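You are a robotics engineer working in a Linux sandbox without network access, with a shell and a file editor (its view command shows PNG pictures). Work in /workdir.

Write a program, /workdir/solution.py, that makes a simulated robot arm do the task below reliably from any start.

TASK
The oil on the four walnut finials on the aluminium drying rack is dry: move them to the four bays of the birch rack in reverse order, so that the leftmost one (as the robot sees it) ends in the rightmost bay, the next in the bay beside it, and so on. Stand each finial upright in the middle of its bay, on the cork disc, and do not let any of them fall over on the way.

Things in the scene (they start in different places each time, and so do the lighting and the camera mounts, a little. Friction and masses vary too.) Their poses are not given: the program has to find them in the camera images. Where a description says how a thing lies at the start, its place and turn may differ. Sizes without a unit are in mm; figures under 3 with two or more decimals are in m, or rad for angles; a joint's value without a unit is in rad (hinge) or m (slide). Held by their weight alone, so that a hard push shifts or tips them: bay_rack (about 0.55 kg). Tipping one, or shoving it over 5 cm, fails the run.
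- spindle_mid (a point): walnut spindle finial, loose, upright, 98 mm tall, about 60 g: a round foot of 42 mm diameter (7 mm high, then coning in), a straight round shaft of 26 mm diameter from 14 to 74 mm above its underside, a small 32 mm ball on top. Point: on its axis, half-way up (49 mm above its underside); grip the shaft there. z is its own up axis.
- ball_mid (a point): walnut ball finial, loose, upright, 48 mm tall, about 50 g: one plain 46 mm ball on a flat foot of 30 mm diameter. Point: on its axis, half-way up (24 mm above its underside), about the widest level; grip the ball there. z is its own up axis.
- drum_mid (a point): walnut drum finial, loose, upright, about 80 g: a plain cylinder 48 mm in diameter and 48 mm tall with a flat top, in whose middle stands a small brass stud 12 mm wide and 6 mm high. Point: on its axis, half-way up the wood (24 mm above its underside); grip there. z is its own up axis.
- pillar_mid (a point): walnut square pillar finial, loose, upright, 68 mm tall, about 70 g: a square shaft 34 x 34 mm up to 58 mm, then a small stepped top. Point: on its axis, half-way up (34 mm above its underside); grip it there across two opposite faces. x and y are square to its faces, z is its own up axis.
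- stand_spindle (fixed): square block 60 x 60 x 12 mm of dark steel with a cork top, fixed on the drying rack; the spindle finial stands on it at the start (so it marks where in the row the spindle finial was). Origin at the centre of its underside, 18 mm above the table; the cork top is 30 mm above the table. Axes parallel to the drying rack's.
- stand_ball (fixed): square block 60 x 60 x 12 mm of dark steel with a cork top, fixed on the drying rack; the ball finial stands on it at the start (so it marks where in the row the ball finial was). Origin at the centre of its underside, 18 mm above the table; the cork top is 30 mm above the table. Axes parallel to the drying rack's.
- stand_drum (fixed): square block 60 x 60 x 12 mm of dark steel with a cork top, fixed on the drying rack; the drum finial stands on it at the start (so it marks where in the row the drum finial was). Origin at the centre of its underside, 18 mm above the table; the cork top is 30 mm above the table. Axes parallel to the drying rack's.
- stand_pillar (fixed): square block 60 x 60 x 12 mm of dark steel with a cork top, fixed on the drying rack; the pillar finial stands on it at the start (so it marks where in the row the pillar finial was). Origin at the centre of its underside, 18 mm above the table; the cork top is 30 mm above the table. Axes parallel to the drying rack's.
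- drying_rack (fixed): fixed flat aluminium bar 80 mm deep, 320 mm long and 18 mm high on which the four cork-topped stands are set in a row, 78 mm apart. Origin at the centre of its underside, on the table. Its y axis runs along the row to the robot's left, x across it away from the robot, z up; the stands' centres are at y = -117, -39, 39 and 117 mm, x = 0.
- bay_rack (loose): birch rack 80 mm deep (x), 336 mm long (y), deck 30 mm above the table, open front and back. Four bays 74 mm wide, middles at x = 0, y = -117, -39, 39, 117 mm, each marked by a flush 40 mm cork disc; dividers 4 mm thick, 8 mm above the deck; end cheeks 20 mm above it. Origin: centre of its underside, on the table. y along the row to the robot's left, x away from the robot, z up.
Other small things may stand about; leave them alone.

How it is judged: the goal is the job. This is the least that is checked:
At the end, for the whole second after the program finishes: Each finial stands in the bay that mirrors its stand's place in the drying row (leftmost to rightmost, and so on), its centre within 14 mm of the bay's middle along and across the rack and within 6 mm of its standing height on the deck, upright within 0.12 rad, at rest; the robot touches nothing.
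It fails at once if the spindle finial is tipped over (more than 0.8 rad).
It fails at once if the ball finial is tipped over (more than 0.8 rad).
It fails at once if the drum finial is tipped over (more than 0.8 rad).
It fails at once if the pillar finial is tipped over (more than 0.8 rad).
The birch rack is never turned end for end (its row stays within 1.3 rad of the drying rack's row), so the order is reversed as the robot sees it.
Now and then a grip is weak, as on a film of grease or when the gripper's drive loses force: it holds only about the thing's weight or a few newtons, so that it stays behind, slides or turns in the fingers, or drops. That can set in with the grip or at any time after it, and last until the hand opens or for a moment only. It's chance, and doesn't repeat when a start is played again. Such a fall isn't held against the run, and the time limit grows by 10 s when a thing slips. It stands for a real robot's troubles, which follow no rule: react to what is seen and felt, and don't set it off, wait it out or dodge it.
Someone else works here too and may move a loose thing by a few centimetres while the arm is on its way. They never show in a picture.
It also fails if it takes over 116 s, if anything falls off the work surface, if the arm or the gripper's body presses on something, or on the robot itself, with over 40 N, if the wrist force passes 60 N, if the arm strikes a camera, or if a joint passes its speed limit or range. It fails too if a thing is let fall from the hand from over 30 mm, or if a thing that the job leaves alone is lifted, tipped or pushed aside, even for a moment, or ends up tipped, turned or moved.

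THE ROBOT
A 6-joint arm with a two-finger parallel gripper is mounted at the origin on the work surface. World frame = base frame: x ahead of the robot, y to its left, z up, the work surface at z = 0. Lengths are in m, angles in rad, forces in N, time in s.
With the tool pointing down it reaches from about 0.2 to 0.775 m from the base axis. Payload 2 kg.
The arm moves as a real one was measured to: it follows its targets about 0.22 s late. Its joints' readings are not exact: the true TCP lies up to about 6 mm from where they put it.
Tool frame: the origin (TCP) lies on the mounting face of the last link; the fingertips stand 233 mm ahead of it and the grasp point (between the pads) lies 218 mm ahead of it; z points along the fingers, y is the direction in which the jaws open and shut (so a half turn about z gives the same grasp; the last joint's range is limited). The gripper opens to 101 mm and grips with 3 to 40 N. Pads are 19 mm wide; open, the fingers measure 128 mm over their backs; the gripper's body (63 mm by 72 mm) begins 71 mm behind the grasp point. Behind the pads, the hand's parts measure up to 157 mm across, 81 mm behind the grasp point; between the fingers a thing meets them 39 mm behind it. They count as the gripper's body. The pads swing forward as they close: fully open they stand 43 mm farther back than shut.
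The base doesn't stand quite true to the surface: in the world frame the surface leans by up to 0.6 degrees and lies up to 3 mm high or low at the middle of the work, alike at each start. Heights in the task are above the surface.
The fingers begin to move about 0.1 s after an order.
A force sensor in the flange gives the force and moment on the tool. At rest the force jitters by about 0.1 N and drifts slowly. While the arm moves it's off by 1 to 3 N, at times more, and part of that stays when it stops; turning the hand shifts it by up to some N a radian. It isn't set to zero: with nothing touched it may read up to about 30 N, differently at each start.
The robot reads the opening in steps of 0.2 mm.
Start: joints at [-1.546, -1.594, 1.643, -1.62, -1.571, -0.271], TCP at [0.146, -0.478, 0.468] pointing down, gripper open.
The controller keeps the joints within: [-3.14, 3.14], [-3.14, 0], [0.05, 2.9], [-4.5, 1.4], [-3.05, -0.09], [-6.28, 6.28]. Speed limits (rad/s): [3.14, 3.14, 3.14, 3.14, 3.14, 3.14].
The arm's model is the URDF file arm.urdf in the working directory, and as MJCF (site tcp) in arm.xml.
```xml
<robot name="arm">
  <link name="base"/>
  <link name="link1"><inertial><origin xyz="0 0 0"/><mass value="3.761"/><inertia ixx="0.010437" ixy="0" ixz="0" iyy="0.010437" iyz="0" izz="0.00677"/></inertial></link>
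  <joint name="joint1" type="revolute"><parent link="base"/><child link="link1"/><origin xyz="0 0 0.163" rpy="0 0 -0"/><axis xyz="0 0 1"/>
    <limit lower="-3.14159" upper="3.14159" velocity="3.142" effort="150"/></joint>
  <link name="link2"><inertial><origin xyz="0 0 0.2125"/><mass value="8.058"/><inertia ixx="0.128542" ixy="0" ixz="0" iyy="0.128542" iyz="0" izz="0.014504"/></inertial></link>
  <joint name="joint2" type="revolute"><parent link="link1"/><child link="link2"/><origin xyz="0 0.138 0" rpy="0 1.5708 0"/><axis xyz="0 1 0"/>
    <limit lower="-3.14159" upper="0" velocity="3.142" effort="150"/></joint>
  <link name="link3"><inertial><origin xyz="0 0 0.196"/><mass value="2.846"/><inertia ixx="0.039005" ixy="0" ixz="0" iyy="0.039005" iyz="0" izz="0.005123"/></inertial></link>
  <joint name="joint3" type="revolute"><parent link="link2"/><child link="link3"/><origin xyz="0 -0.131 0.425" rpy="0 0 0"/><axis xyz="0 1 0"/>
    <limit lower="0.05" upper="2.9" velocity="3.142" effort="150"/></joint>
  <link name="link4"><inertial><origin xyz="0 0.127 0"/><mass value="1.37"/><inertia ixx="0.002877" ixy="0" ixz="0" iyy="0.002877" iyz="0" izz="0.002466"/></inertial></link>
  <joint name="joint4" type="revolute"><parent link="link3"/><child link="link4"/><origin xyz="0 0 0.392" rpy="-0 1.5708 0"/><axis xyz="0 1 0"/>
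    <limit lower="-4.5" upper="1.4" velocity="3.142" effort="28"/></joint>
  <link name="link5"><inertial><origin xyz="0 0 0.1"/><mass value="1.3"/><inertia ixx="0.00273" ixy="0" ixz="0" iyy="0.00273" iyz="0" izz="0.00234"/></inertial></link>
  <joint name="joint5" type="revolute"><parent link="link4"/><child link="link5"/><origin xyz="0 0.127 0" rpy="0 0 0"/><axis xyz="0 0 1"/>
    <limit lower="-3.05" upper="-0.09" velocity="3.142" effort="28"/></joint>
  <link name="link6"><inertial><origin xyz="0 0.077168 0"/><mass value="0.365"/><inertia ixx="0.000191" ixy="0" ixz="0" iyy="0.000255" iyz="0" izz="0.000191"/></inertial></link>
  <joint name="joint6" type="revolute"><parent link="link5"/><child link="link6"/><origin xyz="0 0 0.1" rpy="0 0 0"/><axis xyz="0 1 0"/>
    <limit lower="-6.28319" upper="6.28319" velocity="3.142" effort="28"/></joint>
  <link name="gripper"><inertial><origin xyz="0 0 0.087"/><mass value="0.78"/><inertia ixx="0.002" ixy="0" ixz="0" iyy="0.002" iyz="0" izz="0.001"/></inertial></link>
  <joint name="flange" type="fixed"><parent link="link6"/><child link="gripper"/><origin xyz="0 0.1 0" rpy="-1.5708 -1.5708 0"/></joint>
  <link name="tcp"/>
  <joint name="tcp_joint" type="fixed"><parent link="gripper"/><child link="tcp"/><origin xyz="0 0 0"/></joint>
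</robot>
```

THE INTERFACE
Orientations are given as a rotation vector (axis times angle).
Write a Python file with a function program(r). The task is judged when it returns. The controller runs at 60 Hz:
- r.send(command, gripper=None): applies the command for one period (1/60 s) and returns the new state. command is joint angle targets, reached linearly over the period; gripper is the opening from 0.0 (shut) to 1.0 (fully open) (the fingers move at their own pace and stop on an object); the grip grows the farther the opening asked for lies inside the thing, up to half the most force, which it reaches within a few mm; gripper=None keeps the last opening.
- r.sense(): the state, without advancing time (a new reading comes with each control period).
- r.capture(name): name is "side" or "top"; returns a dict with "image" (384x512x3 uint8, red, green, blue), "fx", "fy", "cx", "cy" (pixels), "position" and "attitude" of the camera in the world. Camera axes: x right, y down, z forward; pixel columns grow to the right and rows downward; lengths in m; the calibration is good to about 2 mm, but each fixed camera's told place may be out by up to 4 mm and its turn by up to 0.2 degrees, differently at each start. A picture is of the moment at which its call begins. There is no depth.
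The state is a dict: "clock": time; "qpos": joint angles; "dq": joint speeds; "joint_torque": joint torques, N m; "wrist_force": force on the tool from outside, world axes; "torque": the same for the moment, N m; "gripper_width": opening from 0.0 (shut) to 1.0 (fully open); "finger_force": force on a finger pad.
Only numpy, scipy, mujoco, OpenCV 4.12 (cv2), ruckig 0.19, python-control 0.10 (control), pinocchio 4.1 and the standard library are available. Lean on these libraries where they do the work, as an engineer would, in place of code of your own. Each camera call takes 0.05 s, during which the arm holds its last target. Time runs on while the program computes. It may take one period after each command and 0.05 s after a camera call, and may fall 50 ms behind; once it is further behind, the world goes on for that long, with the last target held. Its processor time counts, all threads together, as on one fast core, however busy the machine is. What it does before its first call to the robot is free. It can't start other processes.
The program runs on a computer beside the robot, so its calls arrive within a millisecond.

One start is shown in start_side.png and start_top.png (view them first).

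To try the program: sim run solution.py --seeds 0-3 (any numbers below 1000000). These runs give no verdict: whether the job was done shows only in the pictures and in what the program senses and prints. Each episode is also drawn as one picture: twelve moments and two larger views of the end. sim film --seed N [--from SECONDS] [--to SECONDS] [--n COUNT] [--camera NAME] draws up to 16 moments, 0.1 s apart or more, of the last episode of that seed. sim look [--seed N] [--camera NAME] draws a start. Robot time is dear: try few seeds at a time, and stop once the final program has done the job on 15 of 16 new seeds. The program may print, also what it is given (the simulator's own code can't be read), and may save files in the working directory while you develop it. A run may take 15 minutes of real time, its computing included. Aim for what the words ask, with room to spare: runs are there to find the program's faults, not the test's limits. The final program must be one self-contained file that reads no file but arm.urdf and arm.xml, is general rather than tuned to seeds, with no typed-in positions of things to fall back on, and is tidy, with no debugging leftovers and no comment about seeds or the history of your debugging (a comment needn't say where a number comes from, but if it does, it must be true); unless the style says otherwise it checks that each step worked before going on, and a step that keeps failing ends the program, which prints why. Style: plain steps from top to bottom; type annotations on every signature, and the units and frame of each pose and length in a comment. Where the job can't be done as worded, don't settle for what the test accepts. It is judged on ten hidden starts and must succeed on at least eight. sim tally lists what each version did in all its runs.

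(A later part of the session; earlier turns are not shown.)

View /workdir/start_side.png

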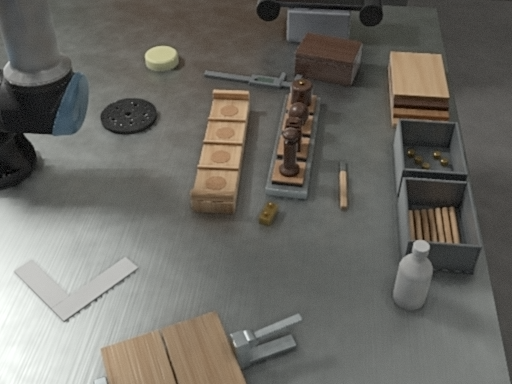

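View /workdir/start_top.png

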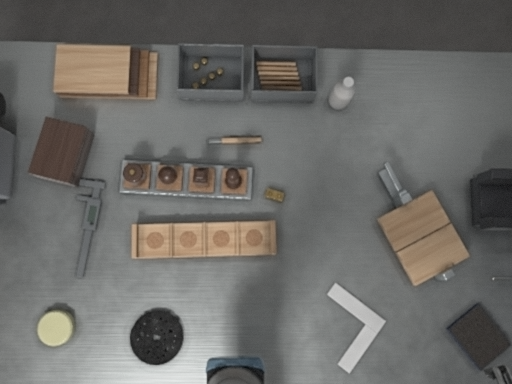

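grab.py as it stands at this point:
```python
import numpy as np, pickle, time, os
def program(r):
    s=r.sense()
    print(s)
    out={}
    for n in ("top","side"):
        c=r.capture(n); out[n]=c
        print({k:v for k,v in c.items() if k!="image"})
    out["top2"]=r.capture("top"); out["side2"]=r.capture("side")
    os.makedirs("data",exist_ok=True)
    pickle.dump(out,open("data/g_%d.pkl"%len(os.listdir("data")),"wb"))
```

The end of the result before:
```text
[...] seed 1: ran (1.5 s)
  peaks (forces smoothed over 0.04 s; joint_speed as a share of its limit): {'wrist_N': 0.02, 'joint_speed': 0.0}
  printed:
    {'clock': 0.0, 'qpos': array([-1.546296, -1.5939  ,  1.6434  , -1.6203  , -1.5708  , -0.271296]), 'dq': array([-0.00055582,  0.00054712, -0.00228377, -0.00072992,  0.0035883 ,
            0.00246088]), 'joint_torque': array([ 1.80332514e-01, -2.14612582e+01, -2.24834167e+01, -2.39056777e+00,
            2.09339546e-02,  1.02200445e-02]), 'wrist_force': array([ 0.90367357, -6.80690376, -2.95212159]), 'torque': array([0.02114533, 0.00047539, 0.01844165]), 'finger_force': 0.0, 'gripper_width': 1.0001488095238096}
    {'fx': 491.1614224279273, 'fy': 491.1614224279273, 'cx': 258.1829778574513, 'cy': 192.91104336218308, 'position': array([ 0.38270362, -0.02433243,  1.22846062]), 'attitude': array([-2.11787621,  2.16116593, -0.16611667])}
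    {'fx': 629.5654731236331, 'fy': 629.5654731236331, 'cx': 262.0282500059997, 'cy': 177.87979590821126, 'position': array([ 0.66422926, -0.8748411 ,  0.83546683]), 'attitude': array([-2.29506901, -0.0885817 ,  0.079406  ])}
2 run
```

```bash
cd /workdir; sed -i '/print/d' grab.py; sed -i 's/        out\[n\]=c//' grab.py; cat grab.py; sim run grab.py --seeds 2-13 | tail -3; ls data pics
cat > mont.py <<'E'
import pickle,cv2,numpy as np,sys
for cam in ("top","side"):
    ims=[pickle.load(open(f"data/g_{i}.pkl","rb"))[cam]["image"] for i in range(12)]
    m=np.vstack([np.hstack(ims[i*3:i*3+3]) for i in range(4)])
    cv2.imwrite(f"m_{cam}.png",m[:,:,::-1])
E
python3 mont.py
```

View /workdir/m_top.png

View /workdir/m_side.png

```text
import numpy as np, pickle, time, os
def program(r):
    s=r.sense()
    out={}
    for n in ("top","side"):
        c=r.capture(n); out[n]=c
    out["top2"]=r.capture("top"); out["side2"]=r.capture("side")
    os.makedirs("data",exist_ok=True)
    pickle.dump(out,open("data/g_%d.pkl"%len(os.listdir("data")),"wb"))
seed 13: ran (1.5 s)
  peaks (forces smoothed over 0.04 s; joint_speed as a share of its limit): {'wrist_N': 0.02, 'joint_speed': 0.0}
12 run
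data:
g_0.pkl
g_1.pkl
g_10.pkl
g_11.pkl
g_12.pkl
g_13.pkl
g_2.pkl
g_3.pkl
g_4.pkl
g_5.pkl
g_6.pkl
g_7.pkl
g_8.pkl
g_9.pkl

pics:
```

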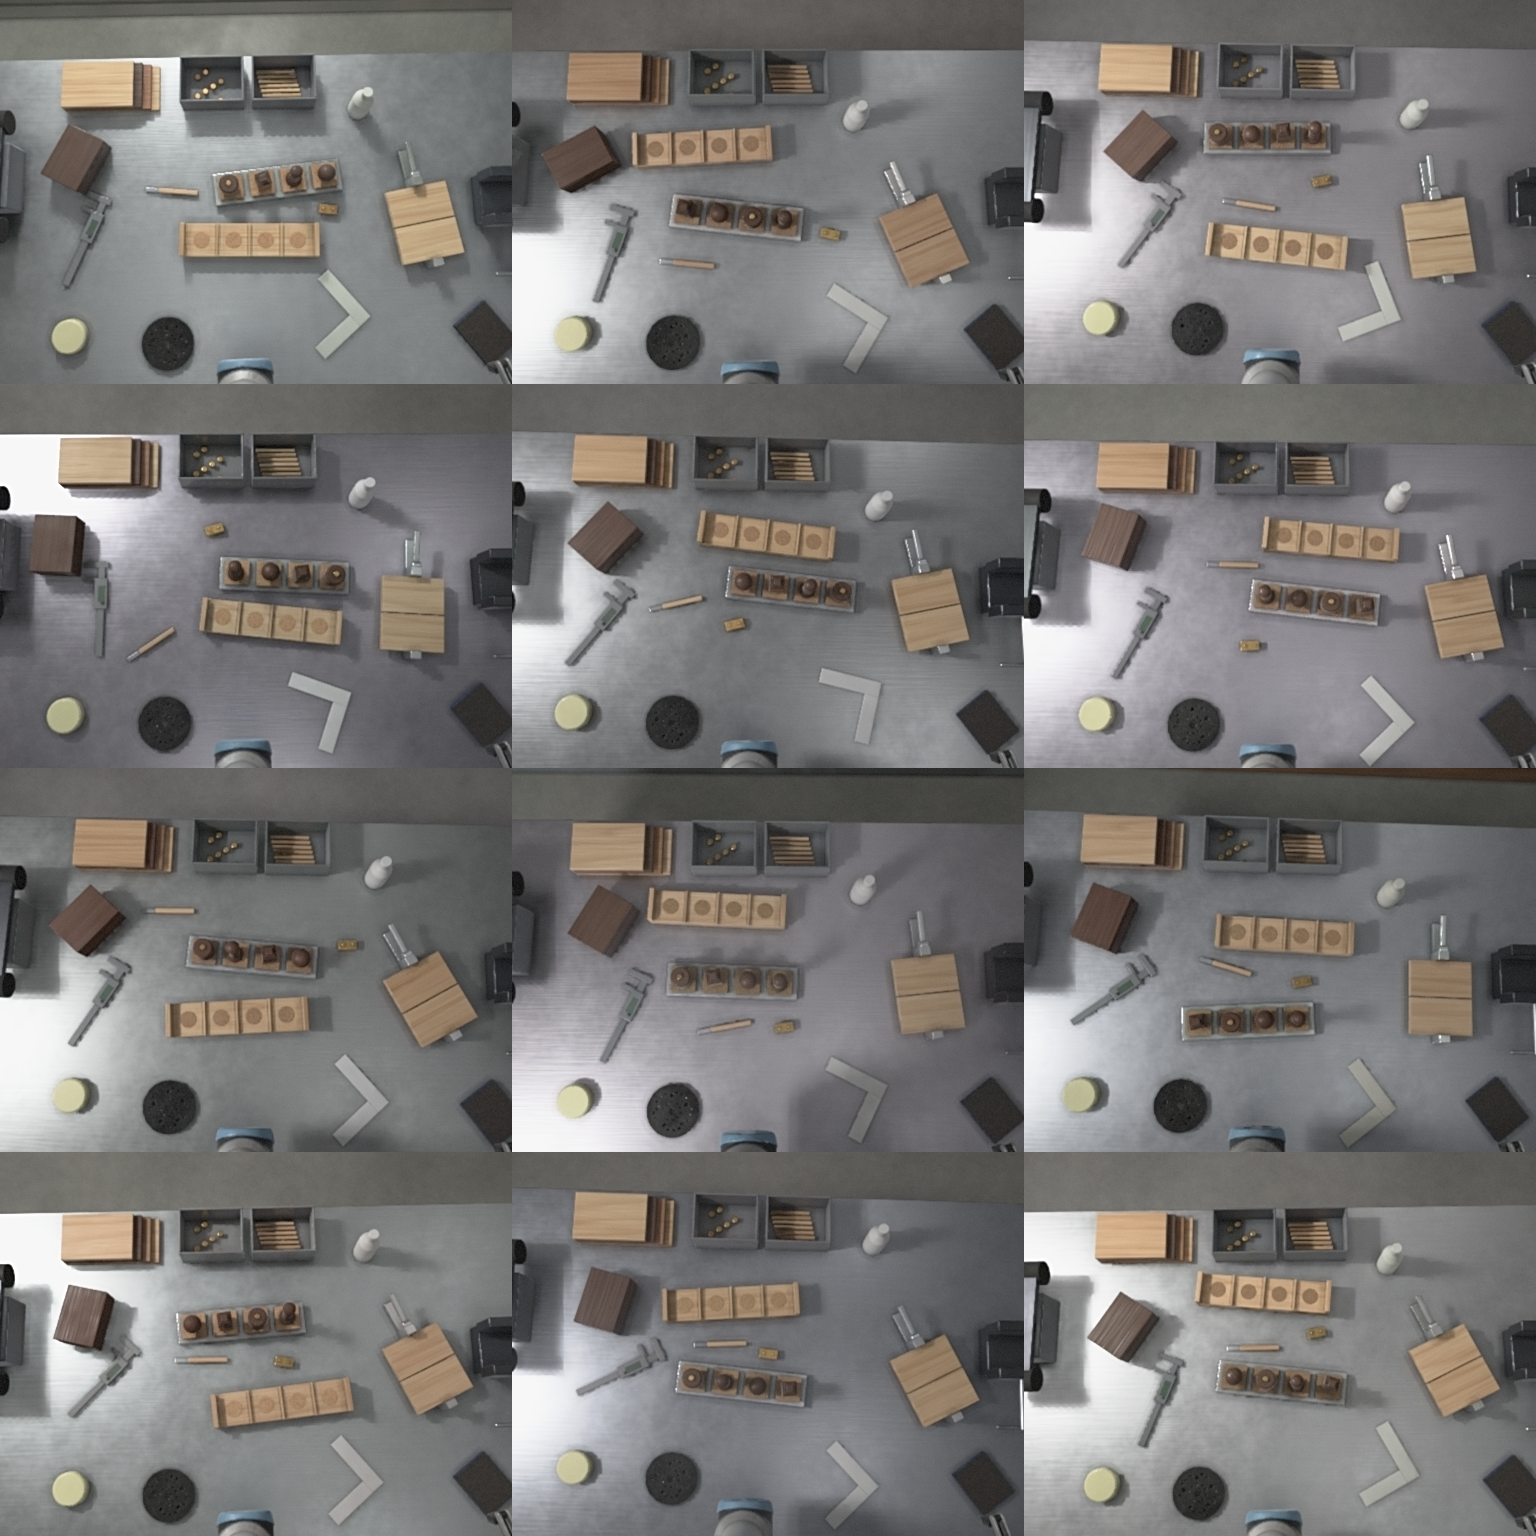

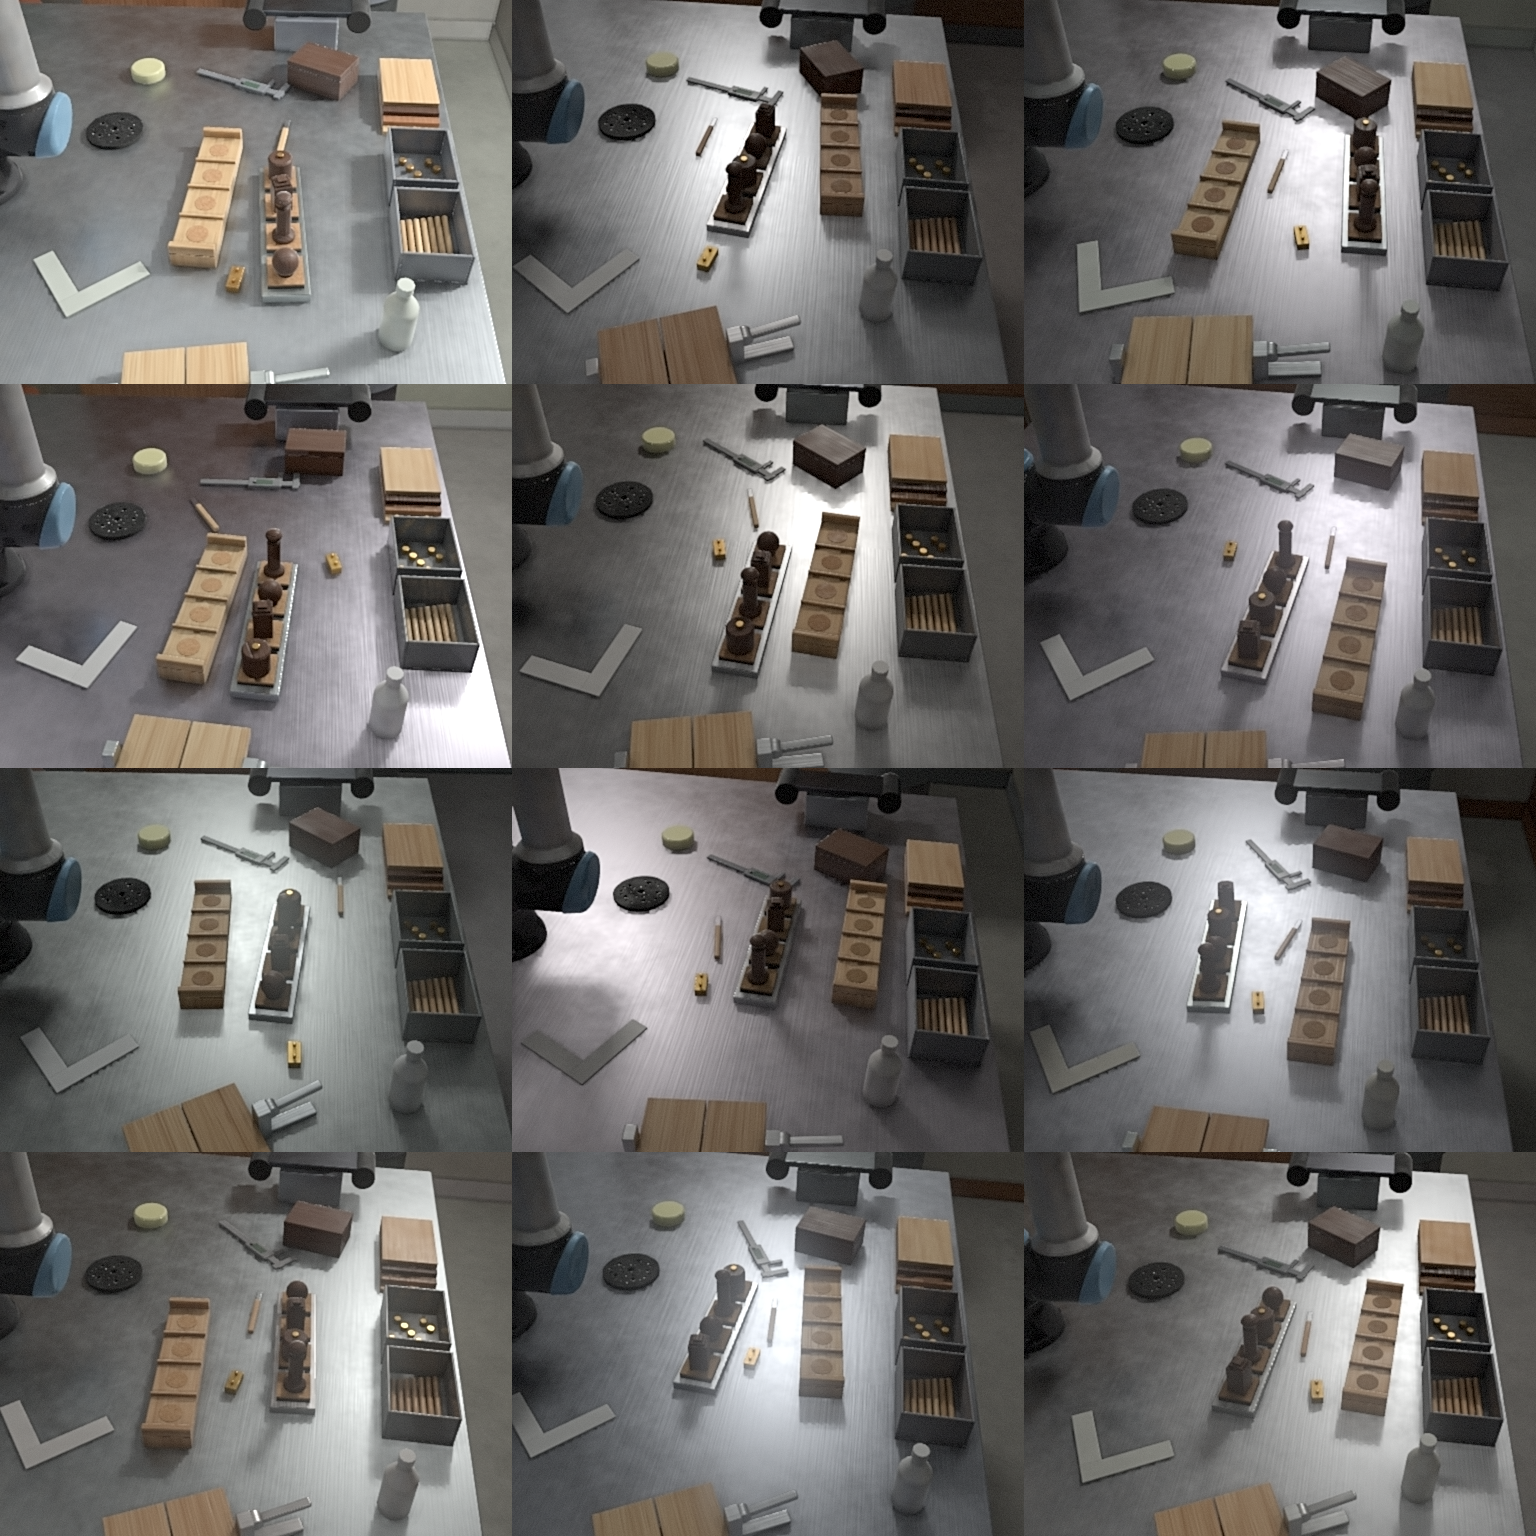

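```bash
cd /workdir; cat > mont2.py <<'E'
import pickle,cv2,numpy as np,sys
cs=[(278,183),(225,217),(243,137),(285,192),(280,205),(293,218),(253,188),(220,212),(224,253),(241,170),(232,231),(258,230)]
ims=[]
for i,(u,v) in enumerate(cs):
    im=pickle.load(open(f"data/g_{i}.pkl","rb"))["top"]["image"][v-26:v+26,u-75:u+75]
    im=(255*(im/255.)**0.75).astype(np.uint8)
    ims.append(cv2.resize(im,None,fx=5.5,fy=5.5,interpolation=cv2.INTER_CUBIC))
m=np.vstack([np.hstack(ims[i*2:i*2+2]) for i in range(6)])
cv2.imwrite("m.png",m[:,:,::-1])
d=pickle.load(open(f"data/g_0.pkl","rb"));print((d["top"]["image"].astype(float)-d["top2"]["image"]).std())
E
python3 mont2.py
```

View /workdir/m.png

```text
2.0827074611821783
```

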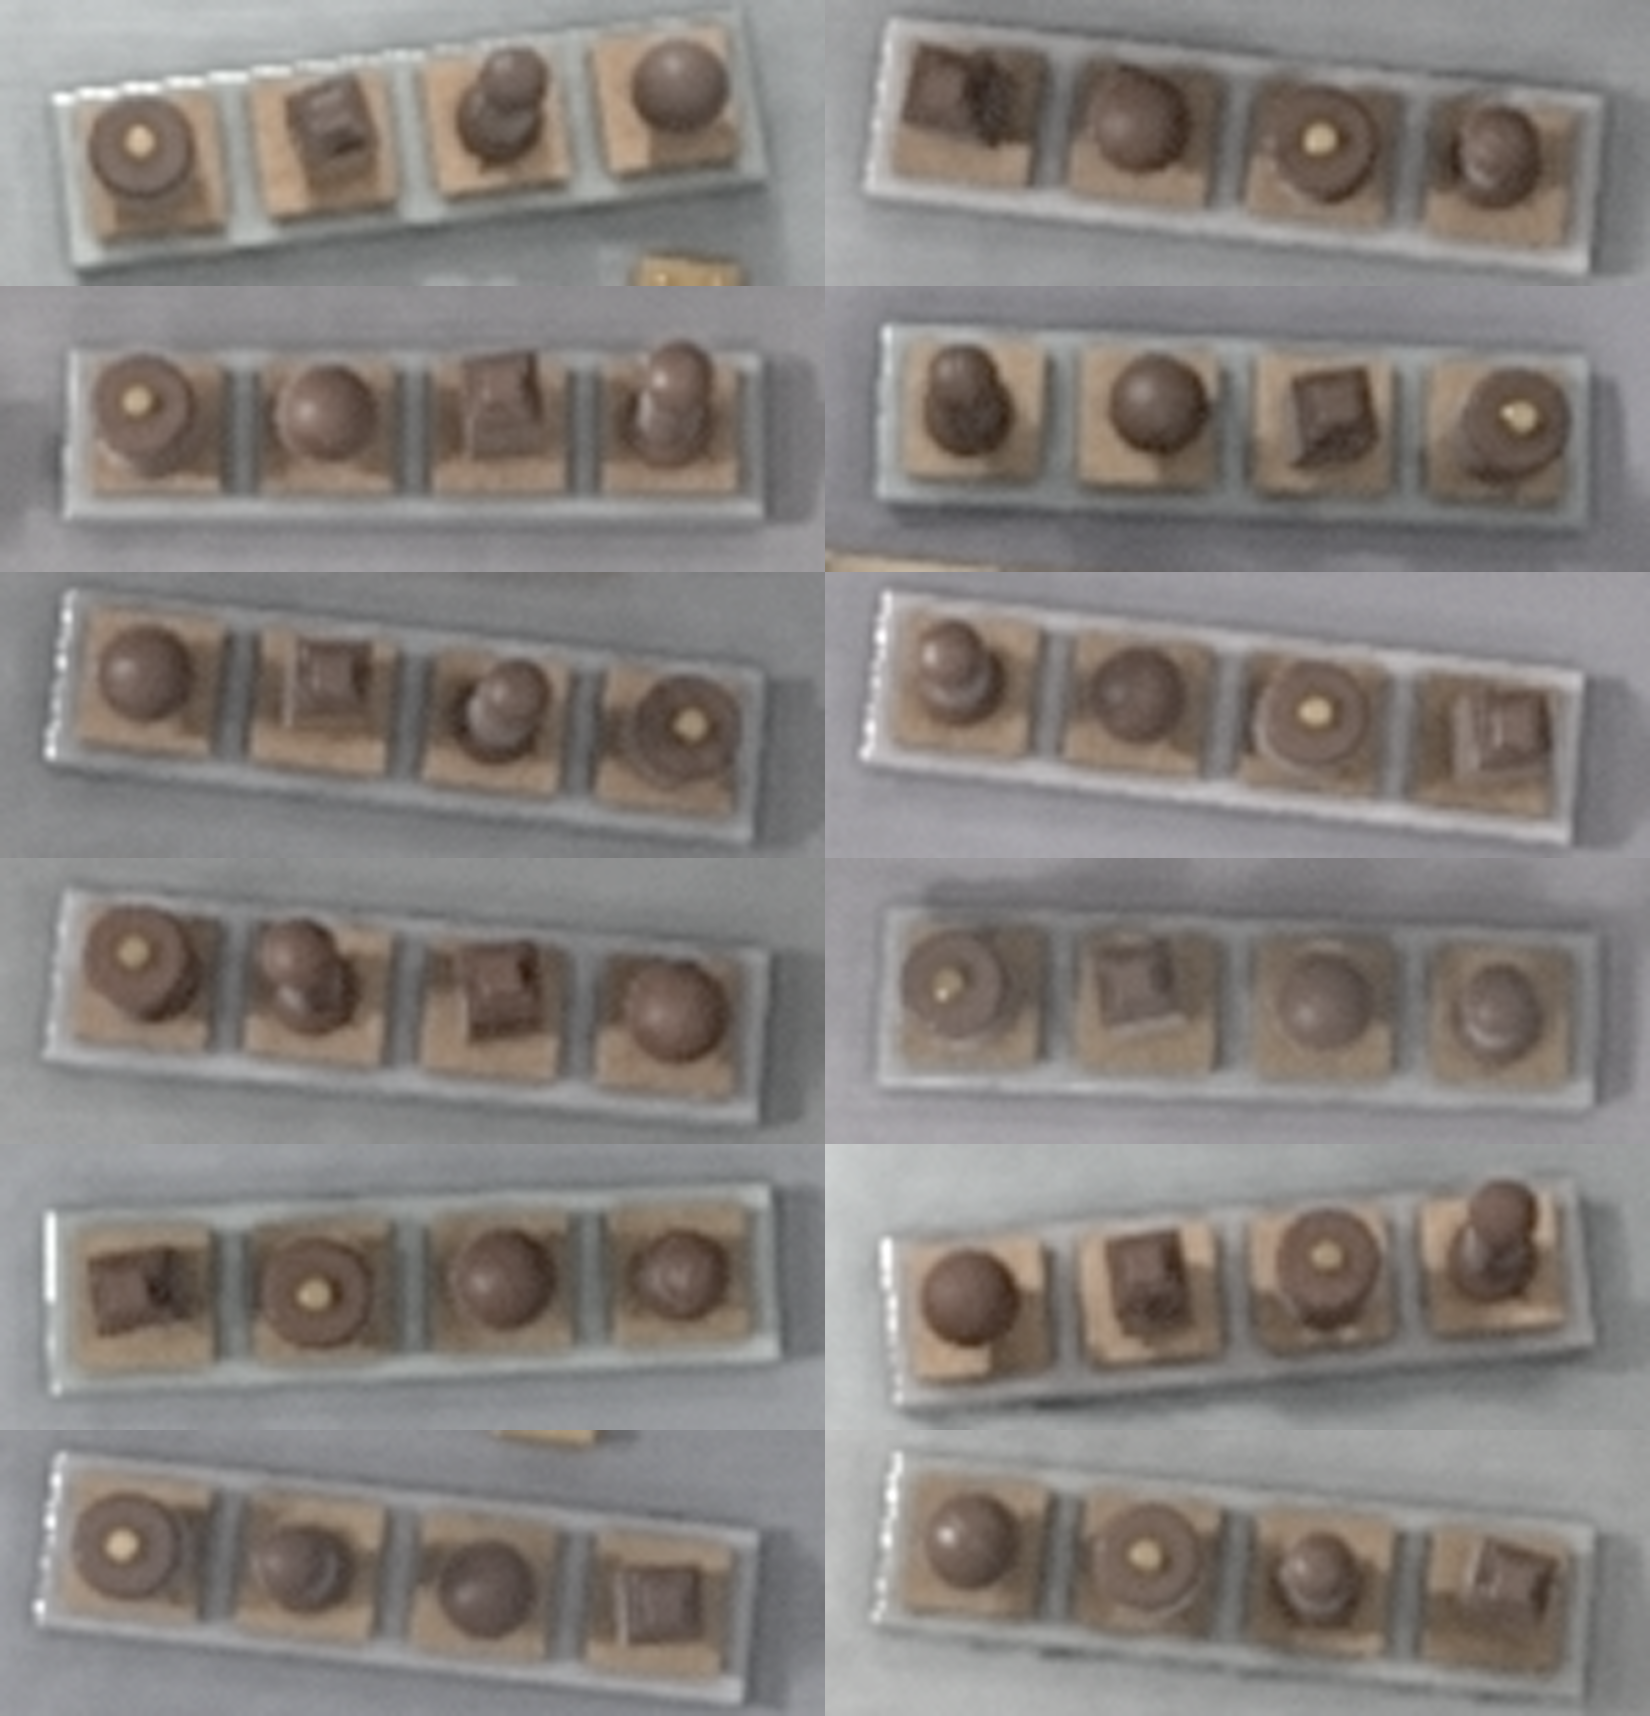

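```bash
cd /workdir; cat > mont3.py <<'E'
import pickle,cv2,numpy as np,sys
cs=[(278,183),(225,217),(243,137),(285,192),(280,205),(293,218),(253,188),(220,212),(224,253),(241,170),(232,231),(258,230)]
rows=[]
for i in (0,1,2,5,7,8,10):
    u,v=cs[i]
    d=pickle.load(open(f"data/g_{i}.pkl","rb"))
    full=(d["top"]["image"].astype(np.float32)+d["top2"]["image"])/2+1
    full/=np.median((full/full.mean(2,keepdims=True)).reshape(-1,3),axis=0)
    im=full[v-26:v+26,u-75:u+75]
    L=np.log(im)
    a=L[...,0]-L[...,1]; b=L[...,1]-L[...,2]
    ch=[(a)*600, b*600, (L.mean(2)-3.3)*130]
    rows.append(np.hstack([cv2.resize(np.clip(c,0,255).astype(np.uint8),None,fx=4,fy=4,interpolation=cv2.INTER_CUBIC) for c in ch]))
cv2.imwrite("m.png",np.vstack(rows))
E
python3 mont3.py
```

View /workdir/m.png

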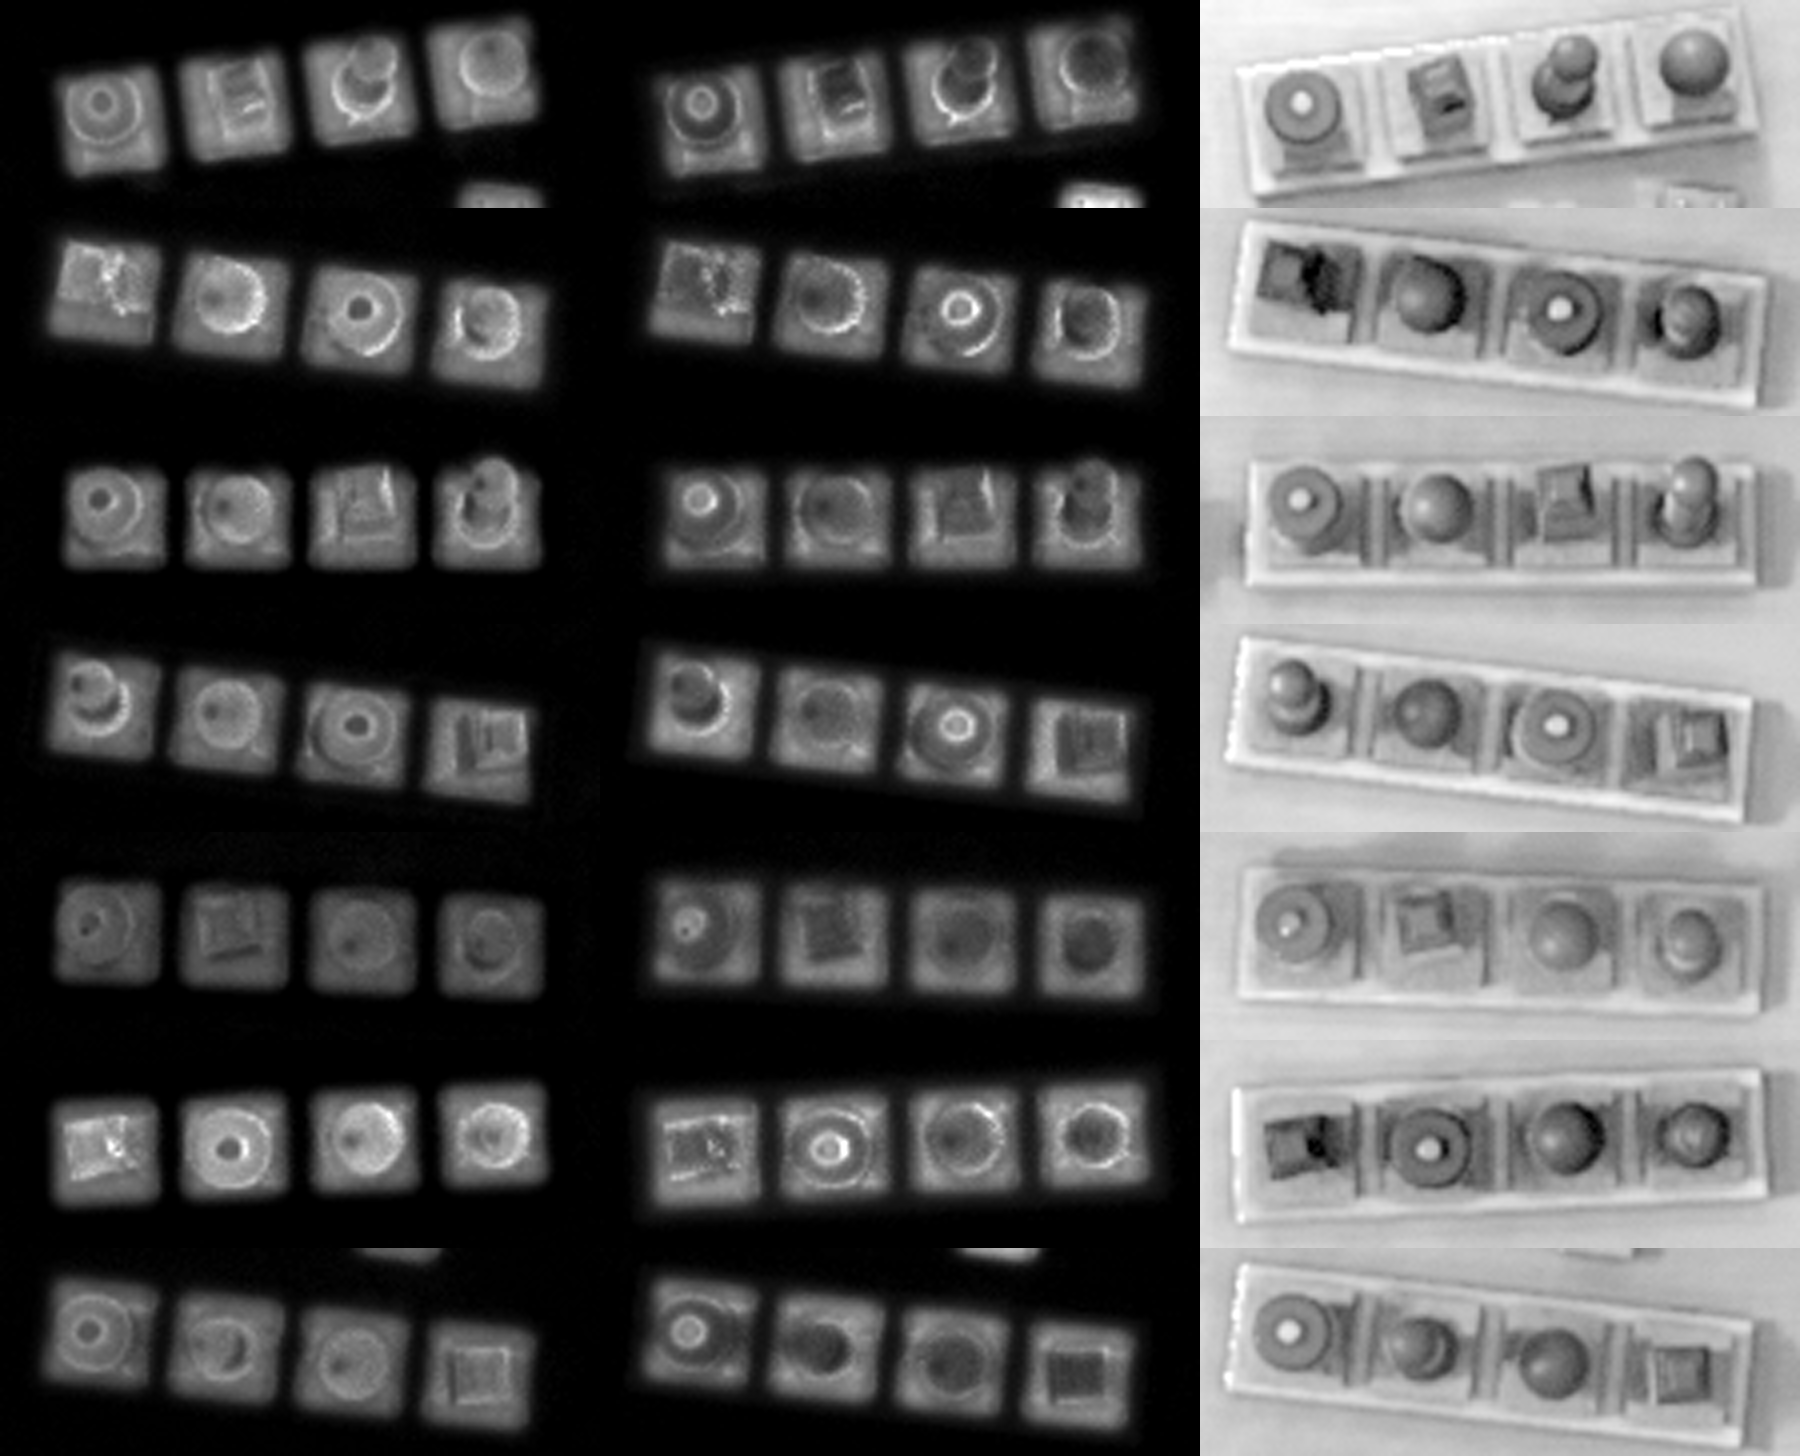

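```bash
cd /workdir; cat > vis0.py <<'E'
import pickle,cv2,numpy as np,time
from scipy.spatial.transform import Rotation as Ro
ROW=np.array([.117,.039,-.039,-.117])
def proj(c,P):
    p=(np.asarray(P)-c["position"])@Ro.from_rotvec(c["attitude"]).as_matrix()
    return p[...,:2]/p[...,2:]*[c["fx"],c["fy"]]+[c["cx"],c["cy"]]
def feats(c):
    im=c["image"].astype(np.float32)+1
    im/=np.median((im/im.mean(2,keepdims=True)).reshape(-1,3),axis=0)
    s=cv2.GaussianBlur(im,(0,0),.8)
    L=np.log(s); return L[...,0]-L[...,1], L[...,1]-L[...,2], np.log(im.mean(2))
def rect(c,f,xs,ys,z):
    X,Y=np.meshgrid(xs,ys,indexing="ij")
    uv=proj(c,np.dstack([X,Y,np.full_like(X,z)])).astype(np.float32)
    return cv2.remap(f,uv[...,0],uv[...,1],cv2.INTER_LINEAR)
def find(c,kind):
    a,b,l=feats(c); st=.004
    xs=np.arange(.12,.9,st); ys=np.arange(-.55,.55,st)
    m=np.clip(rect(c,a,xs,ys,.03),0,.2)
    X,Y=np.meshgrid(np.arange(-35,36)*st,np.arange(-50,51)*st,indexing="ij"); best=[]
    for yaw in np.arange(-.5,.51,.05):
        u=X*np.cos(yaw)+Y*np.sin(yaw); v=-X*np.sin(yaw)+Y*np.cos(yaw)
        if kind=="dry": t=(abs(u)<.03)&(abs(v[...,None]-ROW).min(-1)<.03)
        else: t=(abs(u)<.041)&(abs(v)<.17)
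        w=(abs(u)<.06)&(abs(v)<.19)
        r=cv2.matchTemplate(m+np.random.randn(*m.shape).astype(np.float32)*.01,t.astype(np.float32),cv2.TM_CCOEFF_NORMED,mask=w.astype(np.float32))
        i,j=np.unravel_index(np.argmax(r),r.shape); best.append((r[i,j],xs[i+35],ys[j+50],yaw))
    return max(best)
if __name__=="__main__":
    ims=[]
    for i in range(14):
        c=pickle.load(open(f"data/g_{i}.pkl","rb"))["top"]; t=time.time()
        d,b=find(c,"dry"),find(c,"bay"); print(i,np.round(d,3),np.round(b,3),time.time()-t)
        u,v=proj(c,[b[1],b[2],.03]).astype(int); a,g,l=feats(c)
        f=lambda x:cv2.resize(np.clip(x[v-26:v+26,u-80:u+80],0,255).astype(np.uint8),None,fx=3.7,fy=3.7,interpolation=cv2.INTER_CUBIC)
        if i%2==0: ims.append(np.hstack([f(c["image"][...,::-1]),f(np.dstack([a*700]*3)),f(np.dstack([g*600]*3))]))
    cv2.imwrite("m.png",np.vstack(ims))
E
python3 vis0.py
```

View /workdir/m.png

```text
0 [ 0.918  0.6   -0.07   0.1  ] [ 0.918  0.456 -0.002 -0.   ] 1.2583644390106201
1 [ 0.92   0.516  0.046 -0.1  ] [0.901 0.688 0.126 0.05 ] 1.2722511291503906
2 [0.909 0.696 0.034 0.05 ] [ 0.873  0.424  0.002 -0.1  ] 1.2792766094207764
3 [ 0.927  0.568 -0.098 -0.05 ] [ 0.857  0.452 -0.066 -0.1  ] 1.3378593921661377
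4 [ 0.921  0.548 -0.09  -0.1  ] [ 0.9    0.676 -0.026 -0.1  ] 1.322232723236084
5 [ 0.919  0.516 -0.098 -0.1  ] [ 0.887  0.668 -0.138 -0.1  ] 1.2878477573394775
6 [ 0.918  0.58   0.006 -0.05 ] [0.918 0.432 0.034 0.1  ] 1.2570579051971436
7 [ 0.914  0.528  0.054 -0.   ] [ 0.85   0.704  0.094 -0.05 ] 1.167055368423462
8 [0.926 0.424 0.038 0.05 ] [ 0.907  0.636 -0.05  -0.05 ] 1.2173278331756592
9 [0.879 0.64  0.014 0.05 ] [ 0.935  0.436 -0.086  0.1  ] 1.2602901458740234
10 [ 0.907  0.452  0.03  -0.1  ] [0.902 0.652 0.058 0.05 ] 1.1225826740264893
11 [ 0.917  0.48  -0.01  -0.1  ] [ 0.909  0.7    0.03  -0.1  ] 1.1519198417663574
12 [ 0.895  0.644  0.042 -0.1  ] [ 0.928  0.508 -0.042  0.05 ] 1.25217604637146
13 [ 0.914  0.564 -0.002 -0.05 ] [ 0.927  0.444 -0.038 -0.1  ] 1.6087675094604492
```

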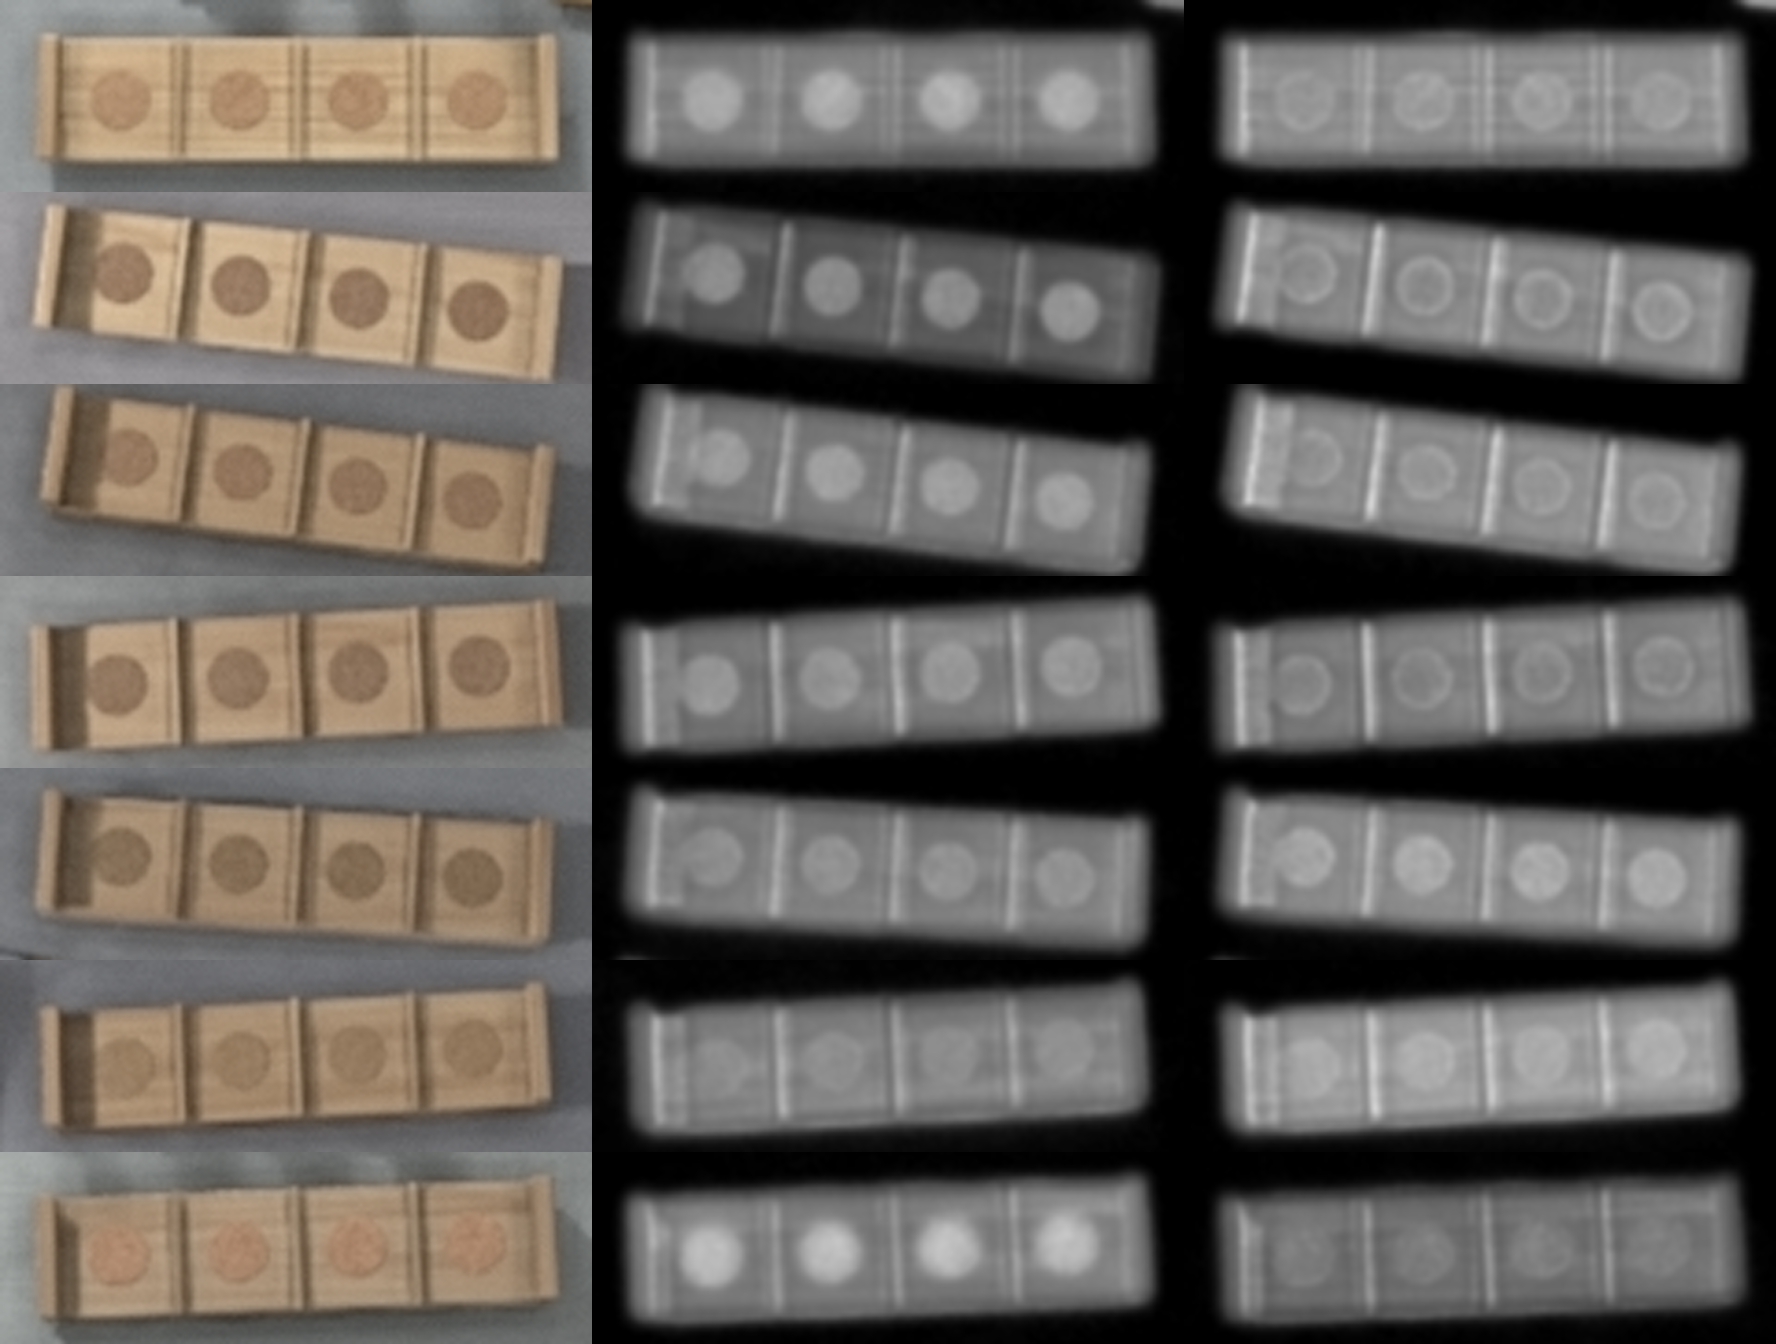

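```bash
cd /workdir; cat > kin0.py <<'E'
import numpy as np, mujoco
from scipy.spatial.transform import Rotation as Ro
M=mujoco.MjModel.from_xml_path("arm.xml"); D=mujoco.MjData(M)
def fk(q):
    D.qpos[:]=q; mujoco.mj_kinematics(M,D); R=D.site_xmat[0].reshape(3,3).copy(); return D.site_xpos[0]+.218*R[:,2],R
def ik(p,R,q):
    q=np.array(q); J=np.zeros((6,6))
    for _ in range(30):
        a,B=fk(q); e=np.r_[p-a,Ro.from_matrix(R@B.T).as_rotvec()]
        if abs(e).max()<1e-6:break
        mujoco.mj_comPos(M,D); mujoco.mj_jac(M,D,J[:3],J[3:],a,M.site_bodyid[0])
        d=np.linalg.solve(J,e); q+=d/max(1,abs(d).max()/.3)
    return q
def hand(yaw,tilt):
    return (Ro.from_euler("z",yaw)*Ro.from_euler("x",-tilt)).as_matrix()@np.array([[0,1,0],[1,0,0],[0,0,-1.]])
if __name__=="__main__":
    q0=np.array([-1.546, -1.594, 1.643, -1.62, -1.571, -0.271]); print(fk(q0))
    for p in ([.4,.2,.06],[.4,-.27,.06],[.72,.27,.06],[.72,-.27,.06],[.72,.27,.2]):
      for t in (0,.6,-.6):
        q=q0.copy();q[0]=0;q[5]=0
        print(p,t,ik(np.array(p),hand(0,t),q).round(2))
E
python3 kin0.py
cat > ex1.py <<'E'
import pickle
exec(open("kin0.py").read().split("if __name__")[0])
def program(r):
    st={"q":r.sense()["qpos"].copy()}; log=[]; pics=[]
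    def send(q,g=None):
        s=r.send(q,g); st["q"]=q; log.append((s,q,g)); return s
    def wait(t,g=None):
        for _ in range(int(t*60)): s=send(st["q"],g)
        return s
    def movej(q,T):
        a=st["q"]
        for u in np.linspace(0,1,int(T*60)): send(a+(q-a)*(10*u**3-15*u**4+6*u**5))
    def move(p,R,T): movej(ik(np.array(p),R,st["q"]),T)
    def snap(n):
        wait(.5); pics.append((n,r.sense(),r.capture("top"),r.capture("side")))
    q=st["q"].copy(); q[0]=0;q[5]=0
    movej(ik(np.array([.36,0,.2]),hand(0,0),q),2.5)
    for g in (0,.26,.48,.7,1.):
        wait(1,g); z0=.015-(.043*g**2.5)+.015
        move([.36,0,z0+.01],hand(0,0),1.2); s=wait(.6); f0=s["wrist_force"][2]; z=z0+.01; tr=[]
        while z>z0-.03:
            z-=.01/60; s=send(ik(np.array([.36,0,z]),hand(0,0),st["q"]))
            if s["wrist_force"][2]-f0>3: break
        zc=fk(s["qpos"])[0][2]; qh=s["qpos"]
        for _ in range(30):
            s=send(ik(np.array([.36,0,zc]),hand(0,0),st["q"]));tr.append(s["wrist_force"][2]-f0)
        print(g,s["gripper_width"],"z cmd",z,"z meas",zc,np.round(tr[::2],1))
        move([.36,0,.06],hand(0,0),.8)
    move([.36,0,.2],hand(0,0),1)
    for p in ([.456,.115,.1],[.456,-.119,.1]):
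      move(np.array(p)+[0,0,.06],hand(0,.6),1.5);move(p,hand(0,.6),1.)
      for g in (.75,.26):
        wait(.8,g); snap((p,g))
    move([.456,0,.2],hand(0,0),1.5);wait(.8,.3);snap("up")
    move([.5,-.2,.25],hand(0,0)@Ro.from_euler("z",1.57).as_matrix(),2);snap("up2")
    pickle.dump((log,pics),open("data/ex1.pkl","wb"))
E
sim run ex1.py --seeds 0
```

```text
(array([ 0.14583727, -0.47826412,  0.25070352]), array([[ 2.91505193e-01, -9.56569225e-01, -2.02256582e-04],
       [-9.56569237e-01, -2.91505154e-01, -2.02387024e-04],
       [ 1.34638363e-04,  2.52469293e-04, -9.99999959e-01]]))
[0.4, 0.2, 0.06] 0 [ 0.16 -1.58  2.15 -2.14 -1.57 -1.41]
[0.4, 0.2, 0.06] 0.6 [ 0.51 -1.3   1.89 -1.84 -2.08 -0.97]
[0.4, 0.2, 0.06] -0.6 [-0.29 -1.63  2.31 -2.05 -1.   -1.92]
[0.4, -0.27, 0.06] 0 [-0.88 -1.5   2.06 -2.13 -1.57 -2.45]
[0.4, -0.27, 0.06] 0.6 [-0.56 -1.48  2.34 -2.78 -2.07 -2.22]
[0.4, -0.27, 0.06] -0.6 [-1.07 -1.2   1.69 -1.52 -1.3  -2.72]
[0.72, 0.27, 0.06] 0 [ 0.18 -0.85  1.12 -1.84 -1.57 -1.39]
[0.72, 0.27, 0.06] 0.6 [ 0.4  -0.59  0.72 -1.44 -2.12 -1.1 ]
[0.72, 0.27, 0.06] -0.6 [-0.06 -0.91  1.36 -1.98 -0.97 -1.64]
[0.72, -0.27, 0.06] 0 [-0.53 -0.85  1.12 -1.84 -1.57 -2.1 ]
[0.72, -0.27, 0.06] 0.6 [-0.31 -0.88  1.38 -2.28 -2.14 -1.94]
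[0.72, -0.27, 0.06] -0.6 [-0.72 -0.58  0.66 -1.23 -1.13 -2.38]
[0.72, 0.27, 0.2] 0 [ 0.18 -0.89  0.83 -1.51 -1.57 -1.39]
[0.72, 0.27, 0.2] 0.6 [ 0.4  -0.54  0.27 -1.04 -2.12 -1.1 ]
[0.72, 0.27, 0.2] -0.6 [-0.06 -1.01  1.16 -1.67 -0.97 -1.64]
seed 0: ran (51.61 s, 0.12 s of it while the program computed)
  peaks (forces smoothed over 0.04 s; joint_speed as a share of its limit): {'wrist_N': 45.42, 'joint_speed': 0.39}
  printed:
    0 -0.0 z cmd 0.019833333333333276 z meas 0.02197959279800371 [20.1 34.5 34.1 27.3 21.5 17.  13.3 10.6  8.3  6.7  4.8  4.3  3.6  2.7
      2.4]
    0.26 0.26026785714285716 z cmd 0.01735115034112216 z meas 0.019523111222105816 [20.8 36.6 35.9 28.7 23.2 18.3 14.7 11.5  9.4  8.   6.8  6.1  5.5  5.2
      4.9]
    0.48 0.4796130952380952 z cmd 0.012469423829034832 z meas 0.014649425658064763 [19.9 36.1 36.  29.1 23.1 18.8 15.4 13.1 10.9  9.2  8.   7.2  6.7  6.2
      5.6]
    0.7 0.7005952380952382 z cmd 0.00403823990759371 z meas 0.006199749801923088 [17.1 31.  32.6 26.5 21.6 17.5 14.4 11.7  9.6  8.4  7.4  6.3  5.7  5.1
      4.8]
    1.0 1.0001488095238096 z cmd -0.02349999999999998 z meas -0.021332888044295173 [27.  43.6 44.  35.1 28.  22.4 18.1 15.  12.3 10.3  9.1  8.   7.   6.3
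      6.1]
seed 0 drawn, picture: /workdir/pics/film_15_0.png
1 run
```

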